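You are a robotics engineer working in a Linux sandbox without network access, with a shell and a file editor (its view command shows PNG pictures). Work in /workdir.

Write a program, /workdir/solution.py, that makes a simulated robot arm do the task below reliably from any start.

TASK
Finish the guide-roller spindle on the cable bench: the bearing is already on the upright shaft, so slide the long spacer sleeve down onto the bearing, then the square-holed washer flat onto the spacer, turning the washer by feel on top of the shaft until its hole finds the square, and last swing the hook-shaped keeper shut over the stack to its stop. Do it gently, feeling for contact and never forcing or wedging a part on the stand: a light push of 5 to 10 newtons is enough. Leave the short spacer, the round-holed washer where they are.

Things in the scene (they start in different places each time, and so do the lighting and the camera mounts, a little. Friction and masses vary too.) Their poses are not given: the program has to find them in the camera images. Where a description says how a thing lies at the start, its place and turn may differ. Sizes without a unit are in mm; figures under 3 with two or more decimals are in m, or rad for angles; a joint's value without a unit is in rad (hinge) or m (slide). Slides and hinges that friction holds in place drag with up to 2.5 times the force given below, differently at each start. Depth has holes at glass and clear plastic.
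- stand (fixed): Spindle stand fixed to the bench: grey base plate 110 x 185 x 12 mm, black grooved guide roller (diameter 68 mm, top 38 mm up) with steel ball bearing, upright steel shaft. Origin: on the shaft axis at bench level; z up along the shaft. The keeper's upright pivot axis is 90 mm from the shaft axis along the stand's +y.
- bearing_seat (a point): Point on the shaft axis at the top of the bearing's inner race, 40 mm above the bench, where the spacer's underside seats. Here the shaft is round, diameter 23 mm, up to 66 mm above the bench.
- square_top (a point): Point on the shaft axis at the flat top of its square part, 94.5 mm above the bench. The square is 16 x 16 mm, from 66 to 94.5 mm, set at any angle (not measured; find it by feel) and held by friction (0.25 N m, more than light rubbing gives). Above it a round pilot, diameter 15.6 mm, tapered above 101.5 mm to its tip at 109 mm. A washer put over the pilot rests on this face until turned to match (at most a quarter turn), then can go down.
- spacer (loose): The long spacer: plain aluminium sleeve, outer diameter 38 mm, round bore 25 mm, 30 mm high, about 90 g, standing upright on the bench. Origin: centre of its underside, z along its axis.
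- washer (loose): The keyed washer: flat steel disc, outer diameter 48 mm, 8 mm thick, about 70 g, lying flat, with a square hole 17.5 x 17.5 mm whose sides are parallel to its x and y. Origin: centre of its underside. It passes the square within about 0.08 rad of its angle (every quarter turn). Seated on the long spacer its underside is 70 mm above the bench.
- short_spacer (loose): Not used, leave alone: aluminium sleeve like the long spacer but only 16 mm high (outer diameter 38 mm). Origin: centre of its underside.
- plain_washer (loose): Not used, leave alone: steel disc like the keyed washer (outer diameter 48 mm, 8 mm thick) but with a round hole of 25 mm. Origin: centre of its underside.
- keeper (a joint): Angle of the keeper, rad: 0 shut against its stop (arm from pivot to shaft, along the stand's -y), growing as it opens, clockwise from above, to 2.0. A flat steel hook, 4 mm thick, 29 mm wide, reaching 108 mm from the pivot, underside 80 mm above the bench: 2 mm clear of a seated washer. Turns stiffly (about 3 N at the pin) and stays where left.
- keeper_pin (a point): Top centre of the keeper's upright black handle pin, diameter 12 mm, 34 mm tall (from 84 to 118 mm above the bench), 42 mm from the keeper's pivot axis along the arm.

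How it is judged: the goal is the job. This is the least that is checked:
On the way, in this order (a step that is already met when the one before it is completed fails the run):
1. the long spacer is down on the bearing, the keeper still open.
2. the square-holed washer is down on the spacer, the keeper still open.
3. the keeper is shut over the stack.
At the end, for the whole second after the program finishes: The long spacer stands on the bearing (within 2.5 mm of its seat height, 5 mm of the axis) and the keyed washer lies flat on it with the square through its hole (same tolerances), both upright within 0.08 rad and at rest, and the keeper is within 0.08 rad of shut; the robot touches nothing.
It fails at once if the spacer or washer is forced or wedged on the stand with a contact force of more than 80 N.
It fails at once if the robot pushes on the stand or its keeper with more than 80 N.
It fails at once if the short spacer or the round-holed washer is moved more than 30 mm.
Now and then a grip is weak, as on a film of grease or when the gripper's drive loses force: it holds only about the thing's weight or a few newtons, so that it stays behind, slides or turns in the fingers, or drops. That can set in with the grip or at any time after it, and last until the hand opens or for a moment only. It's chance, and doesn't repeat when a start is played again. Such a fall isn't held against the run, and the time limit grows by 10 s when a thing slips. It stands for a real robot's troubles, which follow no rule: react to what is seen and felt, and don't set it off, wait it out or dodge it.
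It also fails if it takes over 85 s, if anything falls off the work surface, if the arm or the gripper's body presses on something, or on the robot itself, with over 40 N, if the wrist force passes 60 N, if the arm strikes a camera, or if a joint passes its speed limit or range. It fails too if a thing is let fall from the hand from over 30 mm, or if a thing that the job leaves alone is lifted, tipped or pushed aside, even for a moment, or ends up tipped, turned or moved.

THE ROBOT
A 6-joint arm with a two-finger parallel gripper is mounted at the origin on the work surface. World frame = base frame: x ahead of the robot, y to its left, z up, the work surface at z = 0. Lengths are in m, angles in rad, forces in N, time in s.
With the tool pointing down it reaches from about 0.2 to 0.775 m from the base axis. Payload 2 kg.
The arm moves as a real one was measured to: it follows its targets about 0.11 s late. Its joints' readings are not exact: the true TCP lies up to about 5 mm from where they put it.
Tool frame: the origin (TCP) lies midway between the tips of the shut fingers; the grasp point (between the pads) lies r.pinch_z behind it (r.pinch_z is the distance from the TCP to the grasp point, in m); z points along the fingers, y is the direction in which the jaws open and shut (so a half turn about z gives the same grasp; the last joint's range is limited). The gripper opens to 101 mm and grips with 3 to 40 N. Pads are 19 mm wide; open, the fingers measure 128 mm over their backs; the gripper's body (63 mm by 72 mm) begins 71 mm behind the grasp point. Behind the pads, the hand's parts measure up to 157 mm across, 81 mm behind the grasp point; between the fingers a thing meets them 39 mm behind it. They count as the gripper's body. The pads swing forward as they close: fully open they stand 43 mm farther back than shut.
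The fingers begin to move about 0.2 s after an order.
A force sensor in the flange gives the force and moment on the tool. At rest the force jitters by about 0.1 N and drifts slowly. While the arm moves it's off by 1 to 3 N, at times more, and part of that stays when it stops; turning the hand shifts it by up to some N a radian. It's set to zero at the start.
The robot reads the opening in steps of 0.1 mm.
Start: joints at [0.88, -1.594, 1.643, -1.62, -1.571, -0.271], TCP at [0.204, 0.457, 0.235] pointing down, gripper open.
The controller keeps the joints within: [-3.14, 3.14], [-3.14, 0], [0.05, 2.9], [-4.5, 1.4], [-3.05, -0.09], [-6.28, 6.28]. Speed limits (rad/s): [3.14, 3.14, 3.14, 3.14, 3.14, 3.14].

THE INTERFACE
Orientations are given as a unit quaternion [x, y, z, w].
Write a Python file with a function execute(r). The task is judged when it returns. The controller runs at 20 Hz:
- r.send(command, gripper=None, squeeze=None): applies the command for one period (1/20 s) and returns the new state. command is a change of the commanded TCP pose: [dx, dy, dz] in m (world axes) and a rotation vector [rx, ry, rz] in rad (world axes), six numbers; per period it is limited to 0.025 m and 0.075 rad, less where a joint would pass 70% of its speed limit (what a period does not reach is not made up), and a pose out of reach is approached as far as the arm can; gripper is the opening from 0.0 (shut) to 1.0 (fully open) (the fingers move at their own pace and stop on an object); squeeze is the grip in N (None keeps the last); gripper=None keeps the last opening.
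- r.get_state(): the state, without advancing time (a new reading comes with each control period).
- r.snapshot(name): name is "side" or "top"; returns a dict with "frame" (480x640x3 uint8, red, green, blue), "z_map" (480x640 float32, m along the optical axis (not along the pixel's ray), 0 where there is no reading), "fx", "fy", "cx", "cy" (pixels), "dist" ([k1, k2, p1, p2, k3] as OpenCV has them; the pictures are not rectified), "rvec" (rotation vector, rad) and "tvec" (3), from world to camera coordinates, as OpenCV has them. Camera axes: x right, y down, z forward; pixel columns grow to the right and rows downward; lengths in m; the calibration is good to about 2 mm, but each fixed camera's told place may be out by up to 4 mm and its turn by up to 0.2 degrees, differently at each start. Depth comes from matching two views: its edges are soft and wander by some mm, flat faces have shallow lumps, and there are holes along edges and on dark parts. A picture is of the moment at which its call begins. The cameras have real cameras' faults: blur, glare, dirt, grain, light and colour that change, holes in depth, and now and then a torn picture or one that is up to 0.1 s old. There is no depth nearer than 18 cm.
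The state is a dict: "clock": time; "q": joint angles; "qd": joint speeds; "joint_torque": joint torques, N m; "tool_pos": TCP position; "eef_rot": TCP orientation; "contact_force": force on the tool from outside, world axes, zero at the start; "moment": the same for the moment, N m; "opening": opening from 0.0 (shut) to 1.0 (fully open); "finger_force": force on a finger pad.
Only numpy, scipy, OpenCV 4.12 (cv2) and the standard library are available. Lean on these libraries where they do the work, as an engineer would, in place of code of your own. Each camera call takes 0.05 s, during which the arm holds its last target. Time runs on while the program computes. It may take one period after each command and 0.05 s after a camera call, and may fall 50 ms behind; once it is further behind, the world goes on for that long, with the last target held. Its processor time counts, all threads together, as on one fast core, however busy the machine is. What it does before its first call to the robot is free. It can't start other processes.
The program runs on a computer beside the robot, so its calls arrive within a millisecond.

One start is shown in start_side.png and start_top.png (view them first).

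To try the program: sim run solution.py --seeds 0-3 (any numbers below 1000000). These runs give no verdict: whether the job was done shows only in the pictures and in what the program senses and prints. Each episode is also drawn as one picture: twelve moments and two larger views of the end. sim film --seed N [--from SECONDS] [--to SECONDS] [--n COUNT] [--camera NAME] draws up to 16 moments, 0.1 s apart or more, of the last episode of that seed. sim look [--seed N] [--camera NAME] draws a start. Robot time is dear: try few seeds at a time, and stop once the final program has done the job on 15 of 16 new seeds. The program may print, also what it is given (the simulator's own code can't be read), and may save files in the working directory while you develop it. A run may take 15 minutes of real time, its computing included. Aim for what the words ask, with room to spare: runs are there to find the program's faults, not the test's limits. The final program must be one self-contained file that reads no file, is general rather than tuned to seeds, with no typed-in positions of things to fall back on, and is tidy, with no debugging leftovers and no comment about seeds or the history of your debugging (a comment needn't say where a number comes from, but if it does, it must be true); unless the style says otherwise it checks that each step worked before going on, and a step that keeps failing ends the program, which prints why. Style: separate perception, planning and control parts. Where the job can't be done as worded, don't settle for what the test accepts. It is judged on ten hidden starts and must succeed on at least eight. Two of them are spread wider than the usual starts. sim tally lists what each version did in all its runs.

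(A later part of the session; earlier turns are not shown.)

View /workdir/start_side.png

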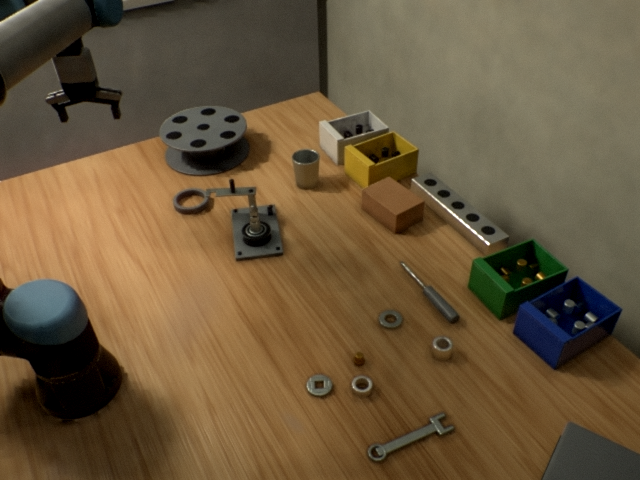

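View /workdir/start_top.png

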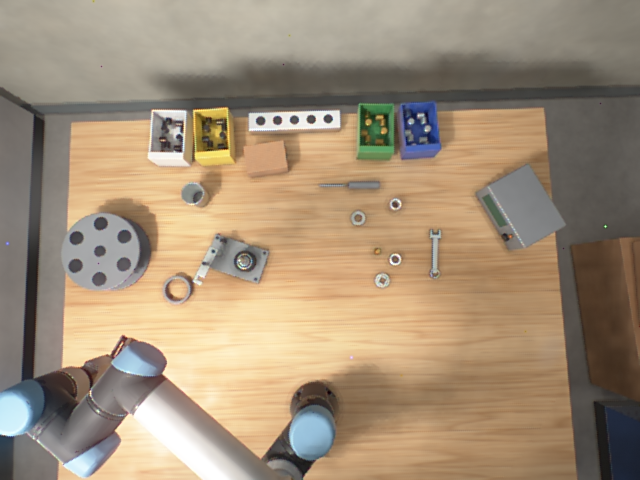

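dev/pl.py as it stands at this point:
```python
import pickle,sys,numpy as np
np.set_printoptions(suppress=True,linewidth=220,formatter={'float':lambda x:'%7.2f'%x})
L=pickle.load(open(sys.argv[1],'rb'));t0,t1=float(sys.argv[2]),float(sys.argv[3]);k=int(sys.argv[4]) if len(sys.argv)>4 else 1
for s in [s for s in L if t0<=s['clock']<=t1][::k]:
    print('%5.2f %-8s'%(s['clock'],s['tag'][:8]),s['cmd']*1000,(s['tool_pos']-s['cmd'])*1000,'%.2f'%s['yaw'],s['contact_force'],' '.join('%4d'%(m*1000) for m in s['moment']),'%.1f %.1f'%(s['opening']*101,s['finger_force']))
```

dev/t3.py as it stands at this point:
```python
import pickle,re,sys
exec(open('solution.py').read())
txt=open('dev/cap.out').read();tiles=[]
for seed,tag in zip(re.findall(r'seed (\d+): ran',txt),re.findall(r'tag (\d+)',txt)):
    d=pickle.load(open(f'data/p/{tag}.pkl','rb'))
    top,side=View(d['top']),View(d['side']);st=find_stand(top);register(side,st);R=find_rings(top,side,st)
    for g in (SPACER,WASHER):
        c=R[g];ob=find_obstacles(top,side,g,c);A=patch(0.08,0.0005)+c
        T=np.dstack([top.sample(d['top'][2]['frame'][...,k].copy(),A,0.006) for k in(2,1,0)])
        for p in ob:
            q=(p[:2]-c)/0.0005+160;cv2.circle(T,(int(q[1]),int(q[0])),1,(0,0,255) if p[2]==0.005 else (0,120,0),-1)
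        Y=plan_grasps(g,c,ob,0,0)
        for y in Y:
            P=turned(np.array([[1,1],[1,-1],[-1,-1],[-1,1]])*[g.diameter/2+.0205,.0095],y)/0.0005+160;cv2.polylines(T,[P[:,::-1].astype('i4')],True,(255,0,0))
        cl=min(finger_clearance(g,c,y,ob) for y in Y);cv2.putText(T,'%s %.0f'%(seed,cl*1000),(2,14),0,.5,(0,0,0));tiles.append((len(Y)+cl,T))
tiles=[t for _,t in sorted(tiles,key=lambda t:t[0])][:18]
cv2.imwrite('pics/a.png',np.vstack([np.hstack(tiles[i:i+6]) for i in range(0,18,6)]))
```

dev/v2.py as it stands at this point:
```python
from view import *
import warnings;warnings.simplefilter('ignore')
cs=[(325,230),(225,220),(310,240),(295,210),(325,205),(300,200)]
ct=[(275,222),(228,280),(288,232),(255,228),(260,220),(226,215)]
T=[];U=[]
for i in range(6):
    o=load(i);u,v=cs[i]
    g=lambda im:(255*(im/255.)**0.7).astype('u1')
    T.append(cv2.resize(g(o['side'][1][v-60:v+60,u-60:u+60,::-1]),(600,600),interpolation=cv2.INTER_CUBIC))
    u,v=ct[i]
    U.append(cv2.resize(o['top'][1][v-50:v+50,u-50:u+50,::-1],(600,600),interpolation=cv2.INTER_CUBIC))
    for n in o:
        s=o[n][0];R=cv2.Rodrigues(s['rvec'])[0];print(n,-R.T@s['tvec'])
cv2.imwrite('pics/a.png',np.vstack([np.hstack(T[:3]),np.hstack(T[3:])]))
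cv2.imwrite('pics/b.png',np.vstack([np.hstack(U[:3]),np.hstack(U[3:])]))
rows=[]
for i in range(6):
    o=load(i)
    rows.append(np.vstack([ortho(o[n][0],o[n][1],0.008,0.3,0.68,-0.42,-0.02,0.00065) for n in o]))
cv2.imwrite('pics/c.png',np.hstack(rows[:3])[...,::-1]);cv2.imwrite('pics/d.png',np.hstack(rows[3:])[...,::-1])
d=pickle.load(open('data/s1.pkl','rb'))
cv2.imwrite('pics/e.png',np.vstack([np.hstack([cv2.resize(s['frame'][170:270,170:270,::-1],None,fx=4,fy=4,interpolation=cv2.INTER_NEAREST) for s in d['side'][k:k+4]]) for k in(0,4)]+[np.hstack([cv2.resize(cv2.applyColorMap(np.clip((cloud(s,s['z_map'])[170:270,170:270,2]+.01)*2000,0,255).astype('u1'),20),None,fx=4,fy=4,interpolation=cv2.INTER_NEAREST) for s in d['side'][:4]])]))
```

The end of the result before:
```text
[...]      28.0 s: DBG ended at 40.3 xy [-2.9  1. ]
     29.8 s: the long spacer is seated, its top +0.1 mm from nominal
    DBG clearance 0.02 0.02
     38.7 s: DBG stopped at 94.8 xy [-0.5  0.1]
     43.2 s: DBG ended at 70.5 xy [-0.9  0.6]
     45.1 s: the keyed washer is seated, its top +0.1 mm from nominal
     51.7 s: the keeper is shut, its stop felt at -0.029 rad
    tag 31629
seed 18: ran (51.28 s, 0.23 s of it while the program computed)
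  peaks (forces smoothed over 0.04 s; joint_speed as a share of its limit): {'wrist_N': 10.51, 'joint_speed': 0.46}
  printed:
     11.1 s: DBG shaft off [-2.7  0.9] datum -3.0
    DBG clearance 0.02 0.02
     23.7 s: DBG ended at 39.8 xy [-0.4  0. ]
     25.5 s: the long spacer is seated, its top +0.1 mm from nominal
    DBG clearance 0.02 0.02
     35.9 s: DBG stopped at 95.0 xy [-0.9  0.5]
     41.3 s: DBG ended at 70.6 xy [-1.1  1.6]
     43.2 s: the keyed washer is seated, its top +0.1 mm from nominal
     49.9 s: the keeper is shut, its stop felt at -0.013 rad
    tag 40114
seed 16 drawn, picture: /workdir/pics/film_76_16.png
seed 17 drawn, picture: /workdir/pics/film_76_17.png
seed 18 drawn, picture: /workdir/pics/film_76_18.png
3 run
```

```bash
cd /workdir; python3 dev/pl.py data/log45668.pkl 31.4 39 3
```

```text
31.42 touch_do [ 687.49 -150.33  -15.08] [  -0.01    0.02    0.45] -1.11 [  -0.07    0.85   -0.35]   28   -1   -9 62.0 0.0
31.57 move     [ 687.49 -150.33  -12.19] [  -0.05    0.01   -2.29] -1.11 [   0.44    0.46   -1.06]   49  -12  -19 62.0 0.0
31.72 close_ja [ 687.49 -150.33   -9.03] [  -0.03    0.01   -1.65] -1.11 [   0.59    0.18    1.04]   21    3   -5 62.0 0.0
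31.87 close_ja [ 687.49 -150.33   -9.03] [   0.04   -0.02   -0.04] -1.11 [  -0.21    1.06   -0.44]   43   -4   -7 62.0 0.0
32.02 close_ja [ 687.49 -150.33   -9.03] [   0.25   -0.10    0.42] -1.11 [  -0.44    0.24    3.07]   86   38   -4 47.3 19.2
32.17 move     [ 687.49 -150.33   -7.03] [   0.23   -0.09   -1.52] -1.11 [   0.13   -0.13    1.20]    0 -173  -18 47.3 19.0
32.32 move     [ 687.49 -150.33   10.97] [  -0.33    0.14  -13.14] -1.11 [   0.23    0.74   -3.54]   59   -1    0 47.1 19.7
32.47 move     [ 687.49 -150.33   40.97] [  -0.16    0.05  -20.05] -1.11 [  -0.11    1.13   -1.37]   37   -4  -16 47.1 19.7
32.62 move     [ 687.49 -150.33   70.97] [   0.05   -0.02  -20.29] -1.11 [  -0.16   -0.53   -0.42]   48   -6   -9 47.1 19.7
32.77 move     [ 687.49 -150.33  100.97] [   0.09   -0.04  -20.26] -1.11 [  -0.96    1.21   -0.93]   38    0   -7 47.1 19.7
32.92 move     [ 687.36 -149.99  130.78] [   0.24   -0.36  -20.07] -1.11 [  -0.16   -0.08   -1.10]   10    1  -21 47.1 19.7
33.07 move     [ 678.59 -127.74  148.19] [   6.62  -16.62  -10.92] -1.11 [   0.24   -1.96    0.37] -241 -101   -4 47.1 19.8
33.22 move     [ 658.93  -77.91  150.00] [  13.55  -33.74   -1.21] -1.11 [  -0.51   -2.25   -1.06] -146  -55   -5 47.1 19.8
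33.37 move     [ 638.01  -24.89  150.00] [  14.38  -35.38   -0.04] -1.11 [  -0.81   -0.13   -0.84]   21    0  -17 47.1 19.7
33.52 move     [ 617.10   28.14  150.00] [  14.41  -35.38    0.05] -1.11 [   0.30    0.44   -1.09]   34    1   -2 47.1 19.7
33.67 move     [ 596.18   81.16  150.00] [  14.40  -35.37    0.03] -1.11 [   0.80   -0.22   -1.08]   24    0    2 47.1 19.7
33.82 move     [ 576.16  131.94  148.73] [  13.56  -33.20    1.25] -1.11 [   0.07    1.96    0.57]  105   31  -14 47.1 19.7
33.97 move     [ 566.27  157.01  132.91] [   6.55  -15.33   11.60] -1.11 [  -1.25    3.51   -0.41]  290  131   -2 47.1 19.8
34.12 move     [ 565.76  158.29  109.84] [   0.66   -1.14   14.27] -1.11 [   0.53    2.91   -1.50]  108   49  -21 47.1 19.7
34.27 travel   [ 565.76  158.29  103.98] [  -0.28   -0.02    3.03] -1.11 [   0.38    0.72   -0.96]    4   13   12 47.1 19.7
34.42 travel   [ 565.76  158.29  103.98] [  -0.14    0.01    0.01] -1.11 [   0.52    0.90   -1.57]   36   -6   20 47.1 19.7
34.57 tare     [ 565.76  158.29  103.98] [  -0.06   -0.00   -0.08] -1.11 [   0.01    0.38   -1.35]   42    3    5 47.3 17.7
34.72 tare     [ 565.76  158.29  103.98] [  -0.05    0.01   -0.07] -1.11 [   0.36    0.57   -1.56]   44    0    4 47.3 17.7
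34.87 slide_do [ 565.76  158.29  102.91] [  -0.03    0.01    0.72] -1.11 [   0.54    0.75   -1.49]   33   -4    8 47.3 17.7
35.02 slide_do [ 565.76  158.29  100.39] [  -0.03    0.00    1.64] -1.11 [  -0.40    1.07   -0.86]   10   13  -26 47.3 17.7
35.17 slide_do [ 565.76  158.29   97.69] [  -0.06    0.02    1.74] -1.11 [  -0.68    0.25   -0.95]   18    6  -38 46.2 14.2
35.32 slide_do [ 565.75  158.29   94.99] [  -0.11    0.03    1.72] -1.11 [  -0.59    0.13   -0.87]   56  231    6 46.2 14.2
35.47 slide_do [ 565.69  158.30   92.29] [  -0.13    0.02    1.69] -1.11 [  -1.21    0.58   -1.46]   91  317  -23 46.2 14.2
35.62 slide_do [ 565.62  158.30   89.59] [  -0.14    0.04    1.68] -1.11 [  -0.88    0.34   -0.79]   95  363    0 46.2 14.2
35.77 slide_do [ 565.52  158.31   86.89] [  -0.13    0.04    1.70] -1.11 [  -0.38   -0.15   -0.56]   76  414   19 46.2 14.2
35.92 slide_do [ 565.43  158.32   86.44] [  -0.15    0.05    0.29] -1.11 [  -1.14    1.24   -0.50]   68  347  -15 46.2 14.2
36.07 slide_do [ 565.36  158.32   85.99] [  -0.12    0.03    0.19] -1.11 [  -0.40    0.65   -0.58]   56  303   14 46.2 14.2
36.22 slide_do [ 565.30  158.32   85.54] [  -0.10    0.02    0.20] -1.11 [   0.29    0.61   -0.69]   40  209   13 46.2 14.2
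36.37 slide_do [ 565.26  158.33   85.09] [  -0.09    0.02    0.20] -1.11 [   0.03    0.25   -0.68]   43  160   20 46.2 14.2
36.52 slide_do [ 565.24  158.32   84.64] [  -0.09    0.02    0.22] -1.11 [  -0.53    0.23   -0.49]   28  132   -6 46.2 14.2
36.67 slide_do [ 565.22  158.32   83.57] [  -0.08    0.03    0.70] -1.11 [   0.22   -0.00   -0.45]   29  136   12 46.2 14.2
36.82 slide_do [ 565.20  158.32   81.05] [  -0.08    0.02    1.61] -1.11 [  -0.61    0.81   -1.00]   43  144   -7 46.2 14.2
36.97 slide_do [ 565.18  158.32   78.35] [  -0.08    0.03    1.73] -1.11 [  -0.37   -0.13   -1.08]   32   92  -18 46.2 14.2
37.12 slide_do [ 565.17  158.32   75.65] [  -0.08    0.01    1.73] -1.11 [  -1.23    0.30   -0.67]   15   92  -27 46.2 14.2
37.27 slide_do [ 565.17  158.32   72.95] [  -0.08    0.01    1.73] -1.11 [  -0.43    0.89   -0.59]   34   79  -24 46.2 14.2
37.42 slide_do [ 565.16  158.32   70.25] [  -0.08    0.01    1.74] -1.12 [   0.11    0.40    0.10]    9   94    0 46.2 14.2
37.57 slide_do [ 565.15  158.31   67.55] [  -0.10    0.03    1.73] -1.12 [  -0.29   -0.24   -0.16]    0  117    0 46.2 14.2
37.72 slide_do [ 565.13  158.31   64.85] [  -0.09    0.02    1.72] -1.11 [  -0.64   -0.03    4.60]  162  449   18 46.2 14.7
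37.87 slide_do [ 564.82  158.29   66.41] [   0.24    0.07    0.09] -1.11 [  -1.16    0.51    3.76]    2  579   21 46.3 13.0
38.02 slide_do [ 564.77  158.29   66.36] [   0.21    0.03    0.22] -1.11 [   1.33    0.11    2.00]   66 -133   14 46.3 12.7
38.17 slide_do [ 564.79  158.29   66.28] [   0.18    0.04    0.27] -1.11 [   0.97   -0.15    2.55]   79  -95   12 46.3 12.7
38.32 slide_do [ 564.79  158.29   66.23] [   0.19    0.04    0.28] -1.11 [   0.69    0.16    3.31]   75   -4   25 46.3 12.8
38.47 slide_do [ 564.79  158.29   66.19] [   0.21    0.03    0.32] -1.11 [   0.54    0.12    3.28]   64   61    8 46.3 12.9
38.62 slide_do [ 564.78  158.30   66.16] [   0.22    0.03    0.33] -1.11 [   0.12   -0.14    3.95]   60  114    8 46.3 13.0
38.77 set_jaws [ 564.78  158.30   66.36] [   0.18    0.04    0.19] -1.11 [   0.77   -0.10    2.31]   60  -85   12 46.3 12.7
38.92 set_jaws [ 564.78  158.30   66.36] [   0.02    0.01    0.05] -1.11 [   0.53   -0.09   -0.55]   23   22   24 51.5 0.0
```

```bash
cd /workdir; grep -c DBG solution.py; md5sum solution.py; sim run solution.py --seeds 300-307 | tee dev/f1.out
```

```text
0
7a8d411cab408365f8aa185525b59bba  solution.py
seed 300: ran (61.85 s, 0.3 s of it while the program computed)
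  peaks (forces smoothed over 0.04 s; joint_speed as a share of its limit): {'wrist_N': 19.74, 'joint_speed': 0.46}
  printed:
     16.2 s: the long spacer slipped out of the fingers; trying again
     36.4 s: the long spacer is seated, its top +0.1 mm from nominal
     53.6 s: the keyed washer is seated, its top +0.1 mm from nominal
     60.5 s: the keeper is shut, its stop felt at -0.007 rad
seed 301: ran (56.34 s, 0.24 s of it while the program computed)
  peaks (forces smoothed over 0.04 s; joint_speed as a share of its limit): {'wrist_N': 11.21, 'joint_speed': 0.51}
  printed:
     26.6 s: the long spacer is seated, its top +0.1 mm from nominal
     47.7 s: the keyed washer is seated, its top +0.1 mm from nominal
     55.0 s: the keeper is shut, its stop felt at -0.008 rad
seed 302: ran (56.08 s, 0.23 s of it while the program computed)
  peaks (forces smoothed over 0.04 s; joint_speed as a share of its limit): {'wrist_N': 9.89, 'joint_speed': 0.52}
  printed:
     28.7 s: the long spacer is seated, its top +0.0 mm from nominal
     47.9 s: the keyed washer is seated, its top +0.0 mm from nominal
     54.8 s: the keeper is shut, its stop felt at -0.014 rad
seed 303: ran (48.43 s, 0.23 s of it while the program computed)
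  peaks (forces smoothed over 0.04 s; joint_speed as a share of its limit): {'wrist_N': 7.95, 'joint_speed': 0.46}
  printed:
     25.7 s: the long spacer is seated, its top +0.1 mm from nominal
     41.2 s: the keyed washer is seated, its top +0.0 mm from nominal
     47.1 s: the keeper is shut, its stop felt at -0.001 rad
seed 304: ran (55.6 s, 0.25 s of it while the program computed)
  peaks (forces smoothed over 0.04 s; joint_speed as a share of its limit): {'wrist_N': 11.06, 'joint_speed': 0.46}
  printed:
     27.6 s: the long spacer is seated, its top +0.1 mm from nominal
     47.2 s: the keyed washer is seated, its top +0.1 mm from nominal
     54.3 s: the keeper is shut, its stop felt at +0.001 rad
seed 305: ran (53.86 s, 0.26 s of it while the program computed)
  peaks (forces smoothed over 0.04 s; joint_speed as a share of its limit): {'wrist_N': 8.13, 'joint_speed': 0.59}
  printed:
     26.9 s: the long spacer is seated, its top +0.1 mm from nominal
     46.0 s: the keyed washer is seated, its top +0.1 mm from nominal
     52.6 s: the keeper is shut, its stop felt at +0.003 rad
seed 306: ran (51.81 s, 0.26 s of it while the program computed)
  peaks (forces smoothed over 0.04 s; joint_speed as a share of its limit): {'wrist_N': 9.27, 'joint_speed': 0.46}
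  printed:
     26.5 s: the long spacer is seated, its top +0.1 mm from nominal
     43.7 s: the keyed washer is seated, its top +0.1 mm from nominal
     50.5 s: the keeper is shut, its stop felt at -0.015 rad
seed 307: ran (52.65 s, 0.25 s of it while the program computed)
  peaks (forces smoothed over 0.04 s; joint_speed as a share of its limit): {'wrist_N': 7.94, 'joint_speed': 0.46}
  printed:
     27.9 s: the long spacer is seated, its top +0.0 mm from nominal
     44.8 s: the keyed washer is seated, its top +0.0 mm from nominal
     51.4 s: the keeper is shut, its stop felt at -0.016 rad
seed 300 drawn, picture: /workdir/pics/film_84_300.png
seed 301 drawn, picture: /workdir/pics/film_84_301.png
seed 302 drawn, picture: /workdir/pics/film_84_302.png
seed 303 drawn, picture: /workdir/pics/film_84_303.png
seed 304 drawn, picture: /workdir/pics/film_84_304.png
seed 305 drawn, picture: /workdir/pics/film_84_305.png
seed 306 drawn, picture: /workdir/pics/film_84_306.png
seed 307 drawn, picture: /workdir/pics/film_84_307.png
8 run
```

```bash
cd /workdir; sim run solution.py --seeds 308-315 | tee dev/f2.out; python3 - <<'E'
import re,cv2,numpy as np
t=open('dev/f1.out').read()+open('dev/f2.out').read();A=[];B=[]
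for s,p in re.findall(r'seed (\d+) drawn, picture: (\S+)',t):
    im=cv2.imread(p);e=cv2.resize(im[790:1010,780:1000],(440,440),interpolation=2);cv2.putText(e,s,(4,20),0,.7,(255,255,255),2);A.append(e)
    a=im[60:225,90:255];b=im[510:675,990:1155]
    d=cv2.resize(np.hstack([a,b,np.clip(cv2.absdiff(a,b).astype(int)*4,0,255).astype('u1')]),None,fx=1.8,fy=1.8,interpolation=2);cv2.putText(d,s,(4,20),0,.7,(255,255,255),2);B.append(d)
cv2.imwrite('pics/a.png',np.vstack([np.hstack(A[i:i+4]) for i in range(0,16,4)]))
cv2.imwrite('pics/b.png',np.vstack([np.hstack(B[i:i+2]) for i in range(0,16,2)]))
E
```

View /workdir/pics/a.png

View /workdir/pics/b.png

```text
seed 308: ran (53.66 s, 0.26 s of it while the program computed)
  peaks (forces smoothed over 0.04 s; joint_speed as a share of its limit): {'wrist_N': 9.81, 'joint_speed': 0.56}
  printed:
     26.6 s: the long spacer is seated, its top +0.1 mm from nominal
     45.6 s: the keyed washer is seated, its top +0.1 mm from nominal
     52.4 s: the keeper is shut, its stop felt at -0.003 rad
seed 309: ran (50.35 s, 0.25 s of it while the program computed)
  peaks (forces smoothed over 0.04 s; joint_speed as a share of its limit): {'wrist_N': 8.84, 'joint_speed': 0.46}
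  printed:
     26.9 s: the long spacer is seated, its top +0.1 mm from nominal
     42.6 s: the keyed washer is seated, its top +0.0 mm from nominal
     49.0 s: the keeper is shut, its stop felt at -0.005 rad
seed 310: ran (51.29 s, 0.24 s of it while the program computed)
  peaks (forces smoothed over 0.04 s; joint_speed as a share of its limit): {'wrist_N': 11.1, 'joint_speed': 0.46}
  printed:
     26.9 s: the long spacer is seated, its top +0.1 mm from nominal
     43.7 s: the keyed washer is seated, its top +0.1 mm from nominal
     50.0 s: the keeper is shut, its stop felt at -0.006 rad
seed 311: ran (65.73 s, 0.23 s of it while the program computed)
  peaks (forces smoothed over 0.04 s; joint_speed as a share of its limit): {'wrist_N': 9.42, 'joint_speed': 0.46}
  printed:
     26.7 s: the long spacer is seated, its top +0.1 mm from nominal
     33.8 s: the keyed washer slipped out of the fingers; trying again
     57.3 s: the keyed washer is seated, its top +0.1 mm from nominal
     64.4 s: the keeper is shut, its stop felt at -0.017 rad
seed 312: ran (57.49 s, 0.24 s of it while the program computed)
  peaks (forces smoothed over 0.04 s; joint_speed as a share of its limit): {'wrist_N': 11.85, 'joint_speed': 0.46}
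  printed:
     30.3 s: the long spacer is seated, its top +0.1 mm from nominal
     49.2 s: the keyed washer is seated, its top +0.0 mm from nominal
     56.2 s: the keeper is shut, its stop felt at -0.012 rad
seed 313: ran (58.78 s, 0.33 s of it while the program computed)
  peaks (forces smoothed over 0.04 s; joint_speed as a share of its limit): {'wrist_N': 9.06, 'joint_speed': 0.55}
  printed:
     15.9 s: the long spacer slipped out of the fingers; trying again
     36.3 s: the long spacer is seated, its top +0.1 mm from nominal
     50.8 s: the keyed washer is seated, its top +0.1 mm from nominal
     57.5 s: the keeper is shut, its stop felt at -0.014 rad
seed 314: ran (55.67 s, 0.27 s of it while the program computed)
  peaks (forces smoothed over 0.04 s; joint_speed as a share of its limit): {'wrist_N': 9.47, 'joint_speed': 0.53}
  printed:
     28.9 s: the long spacer is seated, its top +0.1 mm from nominal
     47.3 s: the keyed washer is seated, its top +0.1 mm from nominal
     54.4 s: the keeper is shut, its stop felt at -0.020 rad
seed 315: ran (51.13 s, 0.23 s of it while the program computed)
  peaks (forces smoothed over 0.04 s; joint_speed as a share of its limit): {'wrist_N': 10.15, 'joint_speed': 0.46}
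  printed:
     28.2 s: the long spacer is seated, its top +0.1 mm from nominal
     43.3 s: the keyed washer is seated, its top +0.1 mm from nominal
     49.8 s: the keeper is shut, its stop felt at -0.006 rad
seed 308 drawn, picture: /workdir/pics/film_92_308.png
seed 309 drawn, picture: /workdir/pics/film_92_309.png
seed 310 drawn, picture: /workdir/pics/film_92_310.png
seed 311 drawn, picture: /workdir/pics/film_92_311.png
seed 312 drawn, picture: /workdir/pics/film_92_312.png
seed 313 drawn, picture: /workdir/pics/film_92_313.png
seed 314 drawn, picture: /workdir/pics/film_92_314.png
seed 315 drawn, picture: /workdir/pics/film_92_315.png
8 run
```

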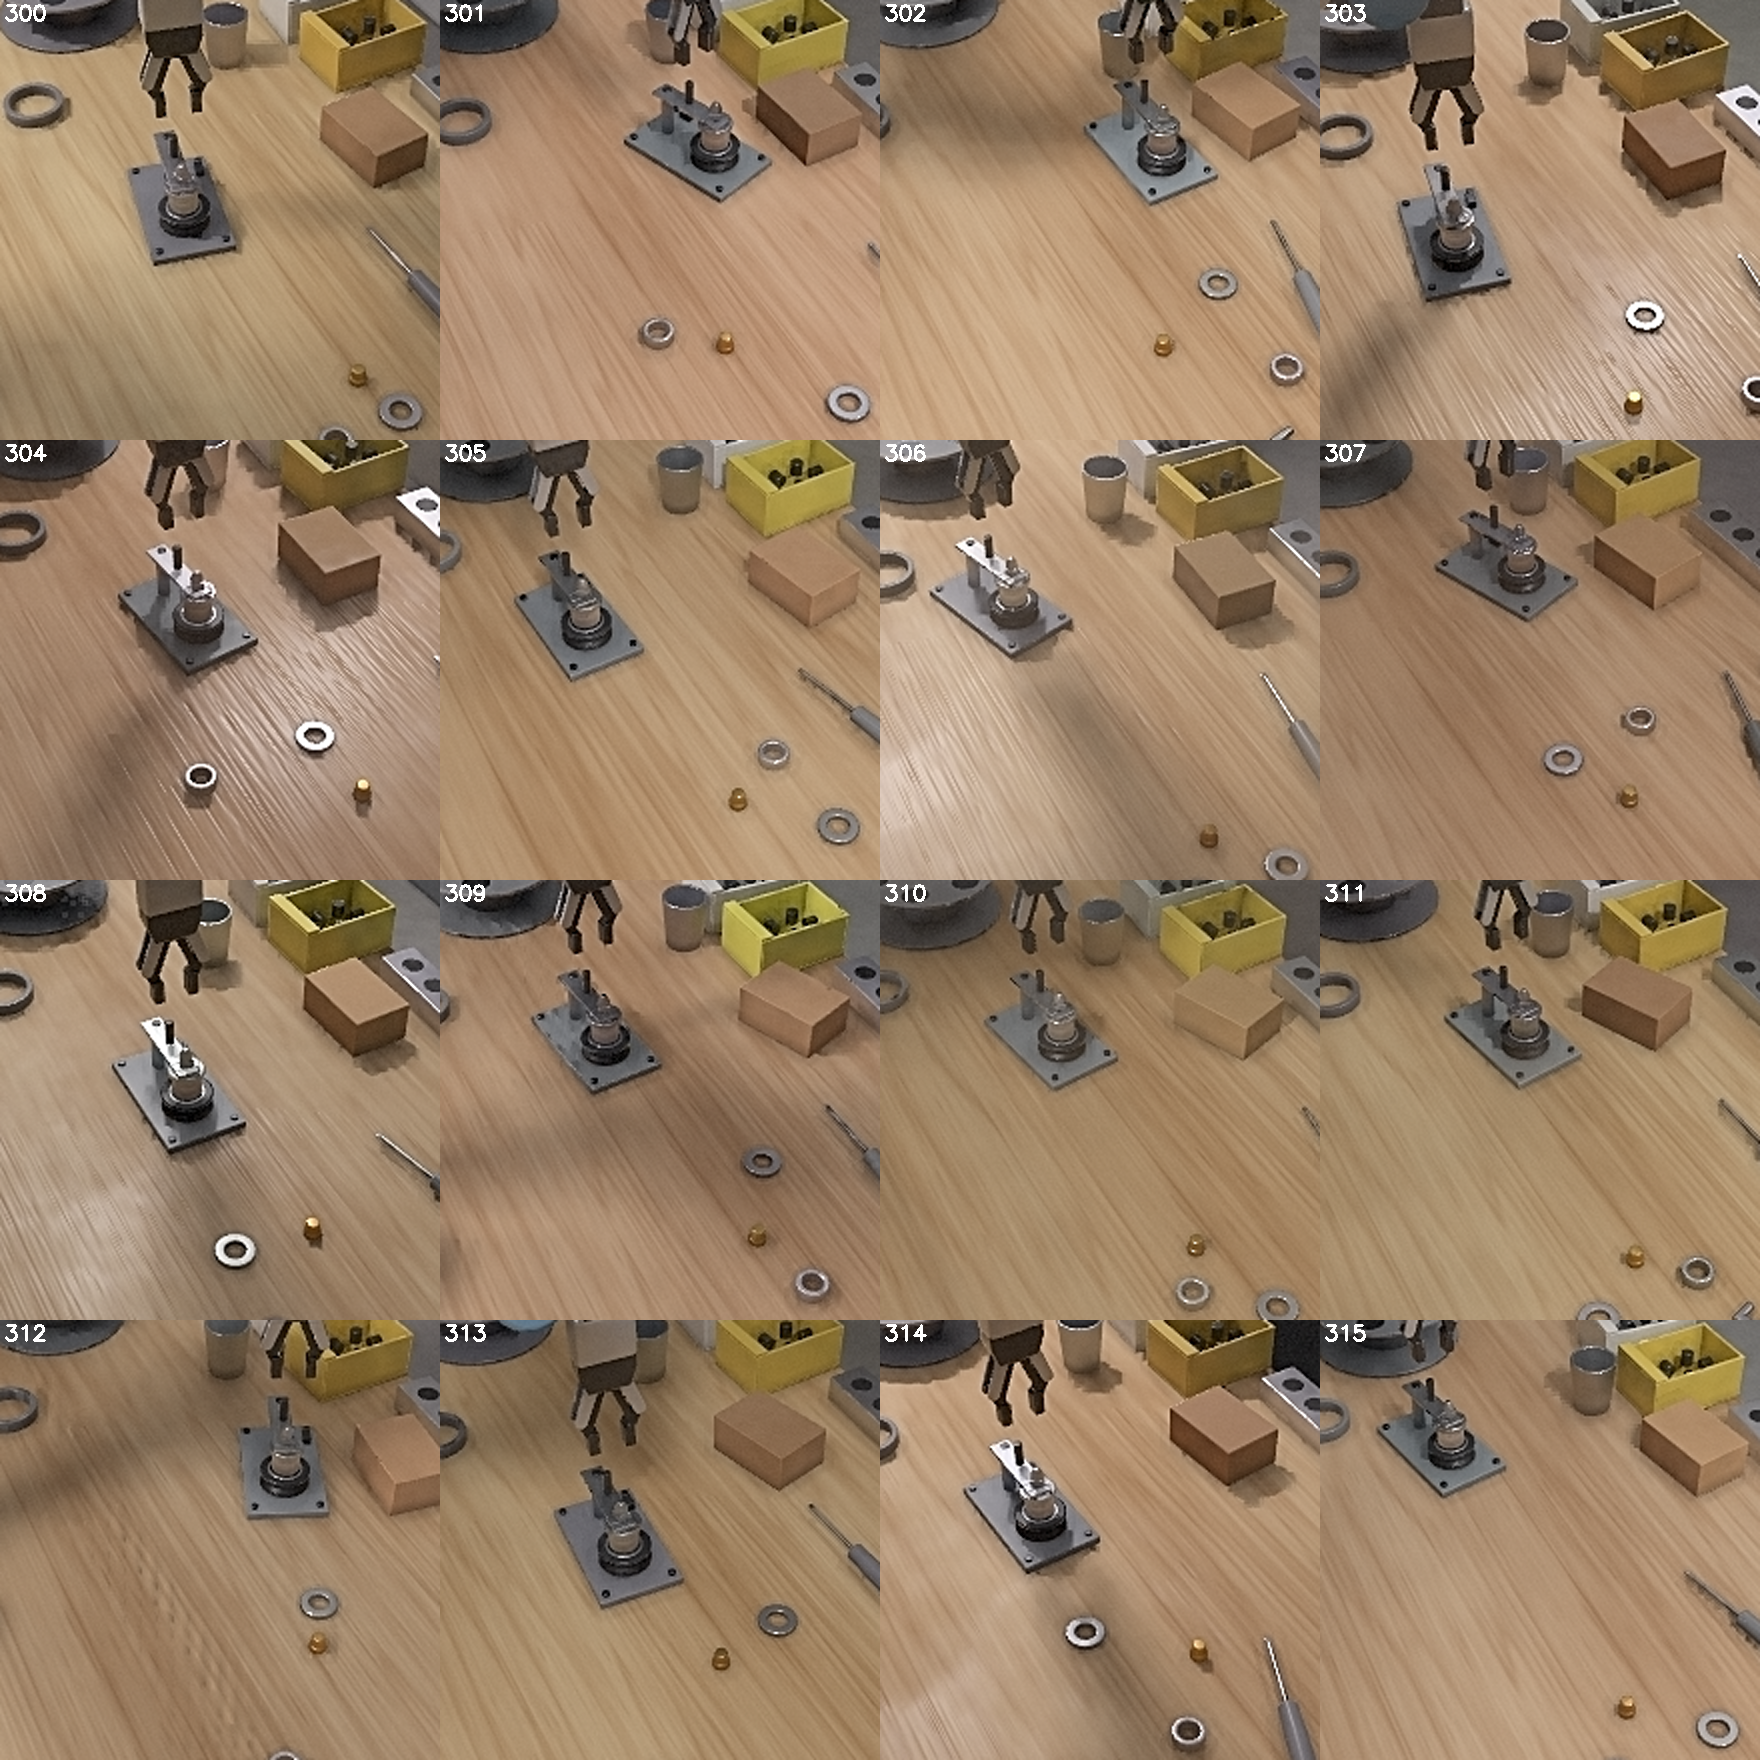

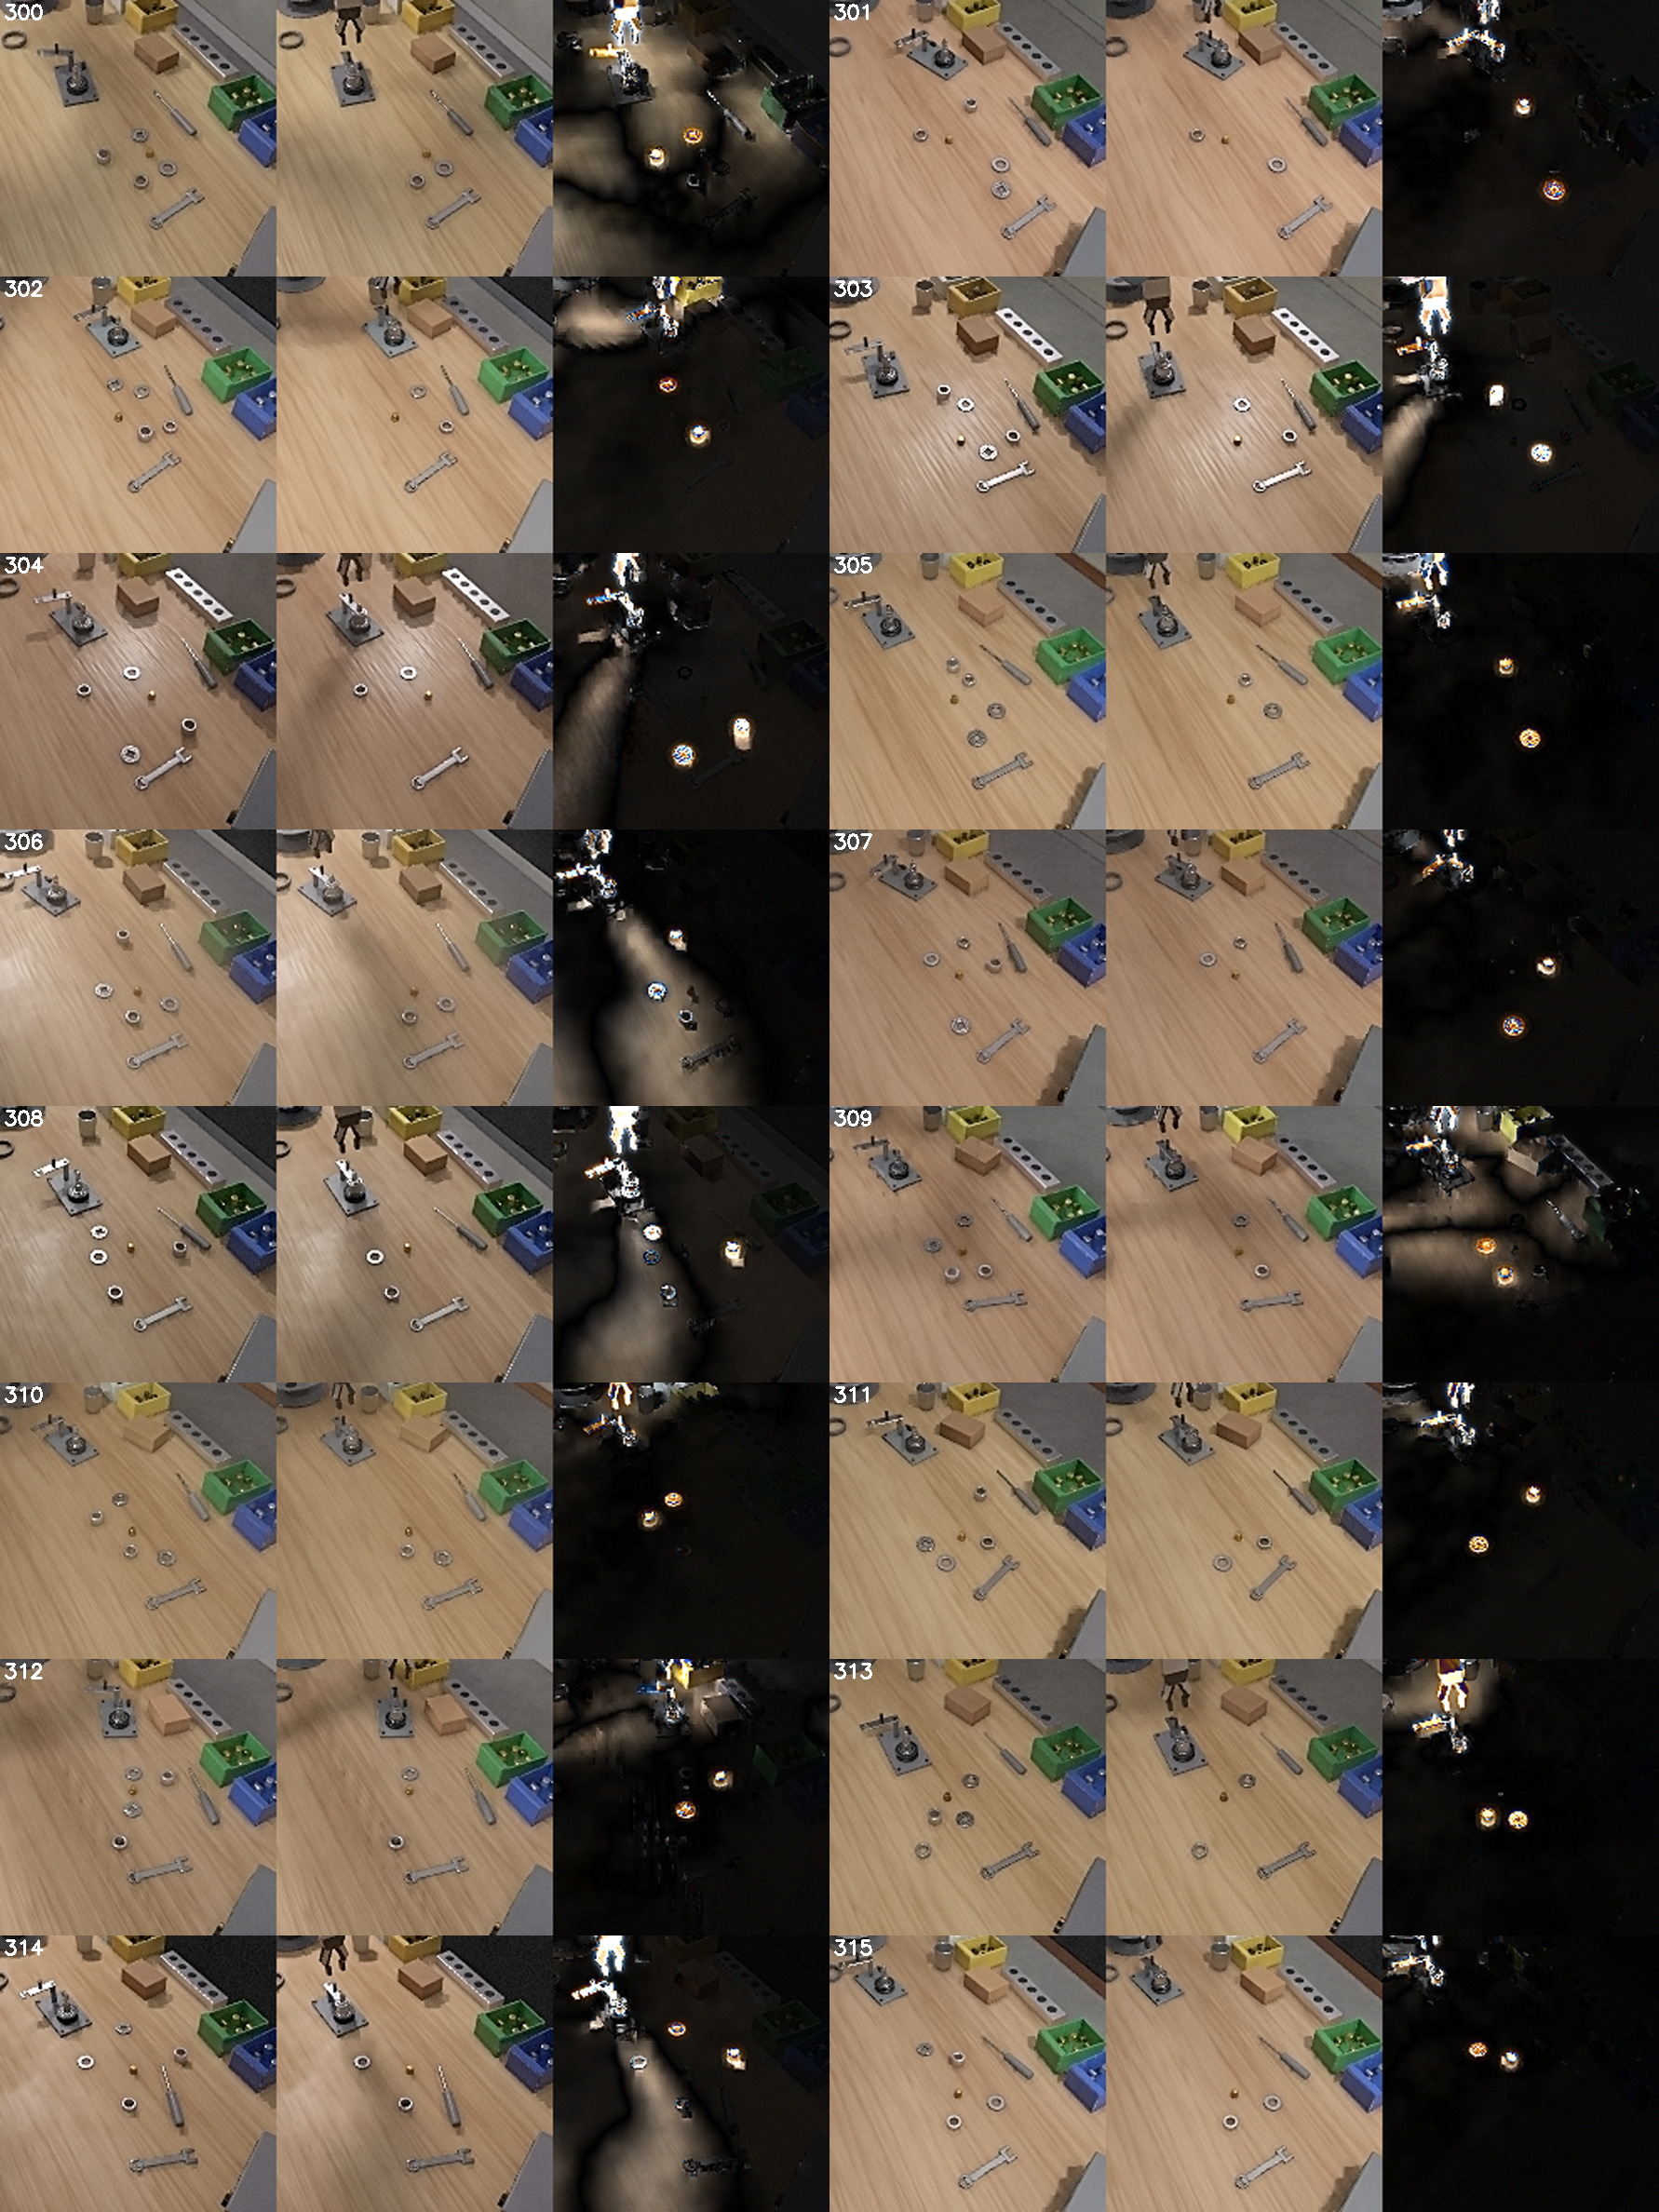

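```bash
cd /workdir; md5sum solution.py; wc -l solution.py; grep -nEi "seed|dbg|debug|open\(|pickle|^import|^from" solution.py; sim tally | tail -40
```

```text
7a8d411cab408365f8aa185525b59bba  solution.py
844 solution.py
10:from dataclasses import dataclass
12:import cv2
13:import numpy as np
14:from scipy import ndimage, optimize
15:from scipy.spatial.transform import Rotation
versions 1-1: 6 runs
version 2, dev/run.py: 1 runs, on seeds 1; peak wrist force 32 N, highest fall 0 mm, largest shift of a thing to be left alone 0 mm
version 3, dev/run.py: 2 runs, on seeds 0-1; peak wrist force 11 N, highest fall 0 mm, largest shift of a thing to be left alone 0 mm
version 4, dev/run.py: 6 runs, on seeds 2-7; peak wrist force 14 N, highest fall 12 mm, largest shift of a thing to be left alone 0 mm
version 5, dev/cap.py: 41 runs, on seeds 100-139,200; peak wrist force 0 N, highest fall 0 mm, largest shift of a thing to be left alone 0 mm
version 6, dev/run2.py: 4 runs, on seeds 8-11; peak wrist force 12 N, highest fall 128 mm, largest shift of a thing to be left alone 0 mm
version 7, dev/run2.py: 1 runs, on seeds 12; peak wrist force 10 N, highest fall 38 mm, largest shift of a thing to be left alone 0 mm
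version 8, dev/run3.py: 2 runs, on seeds 13-14; peak wrist force 8 N, highest fall 0 mm, largest shift of a thing to be left alone 0 mm
version 9, dev/run3.py: 1 runs, on seeds 15; peak wrist force 14 N, highest fall 0 mm, largest shift of a thing to be left alone 0 mm
version 10, solution.py: 8 runs, on seeds 200-207; peak wrist force 58 N, highest fall 84 mm, largest shift of a thing to be left alone 30 mm
version 11, dev/run.py: 1 runs, on seeds 200; peak wrist force 12 N, highest fall 0 mm, largest shift of a thing to be left alone 0 mm
version 12, dev/run3.py: 3 runs, on seeds 16-18; peak wrist force 10 N, highest fall 0 mm, largest shift of a thing to be left alone 0 mm
version 13, solution.py as it stands: 16 runs, on seeds 300-315; peak wrist force 20 N, highest fall 0 mm, largest shift of a thing to be left alone 0 mm
```

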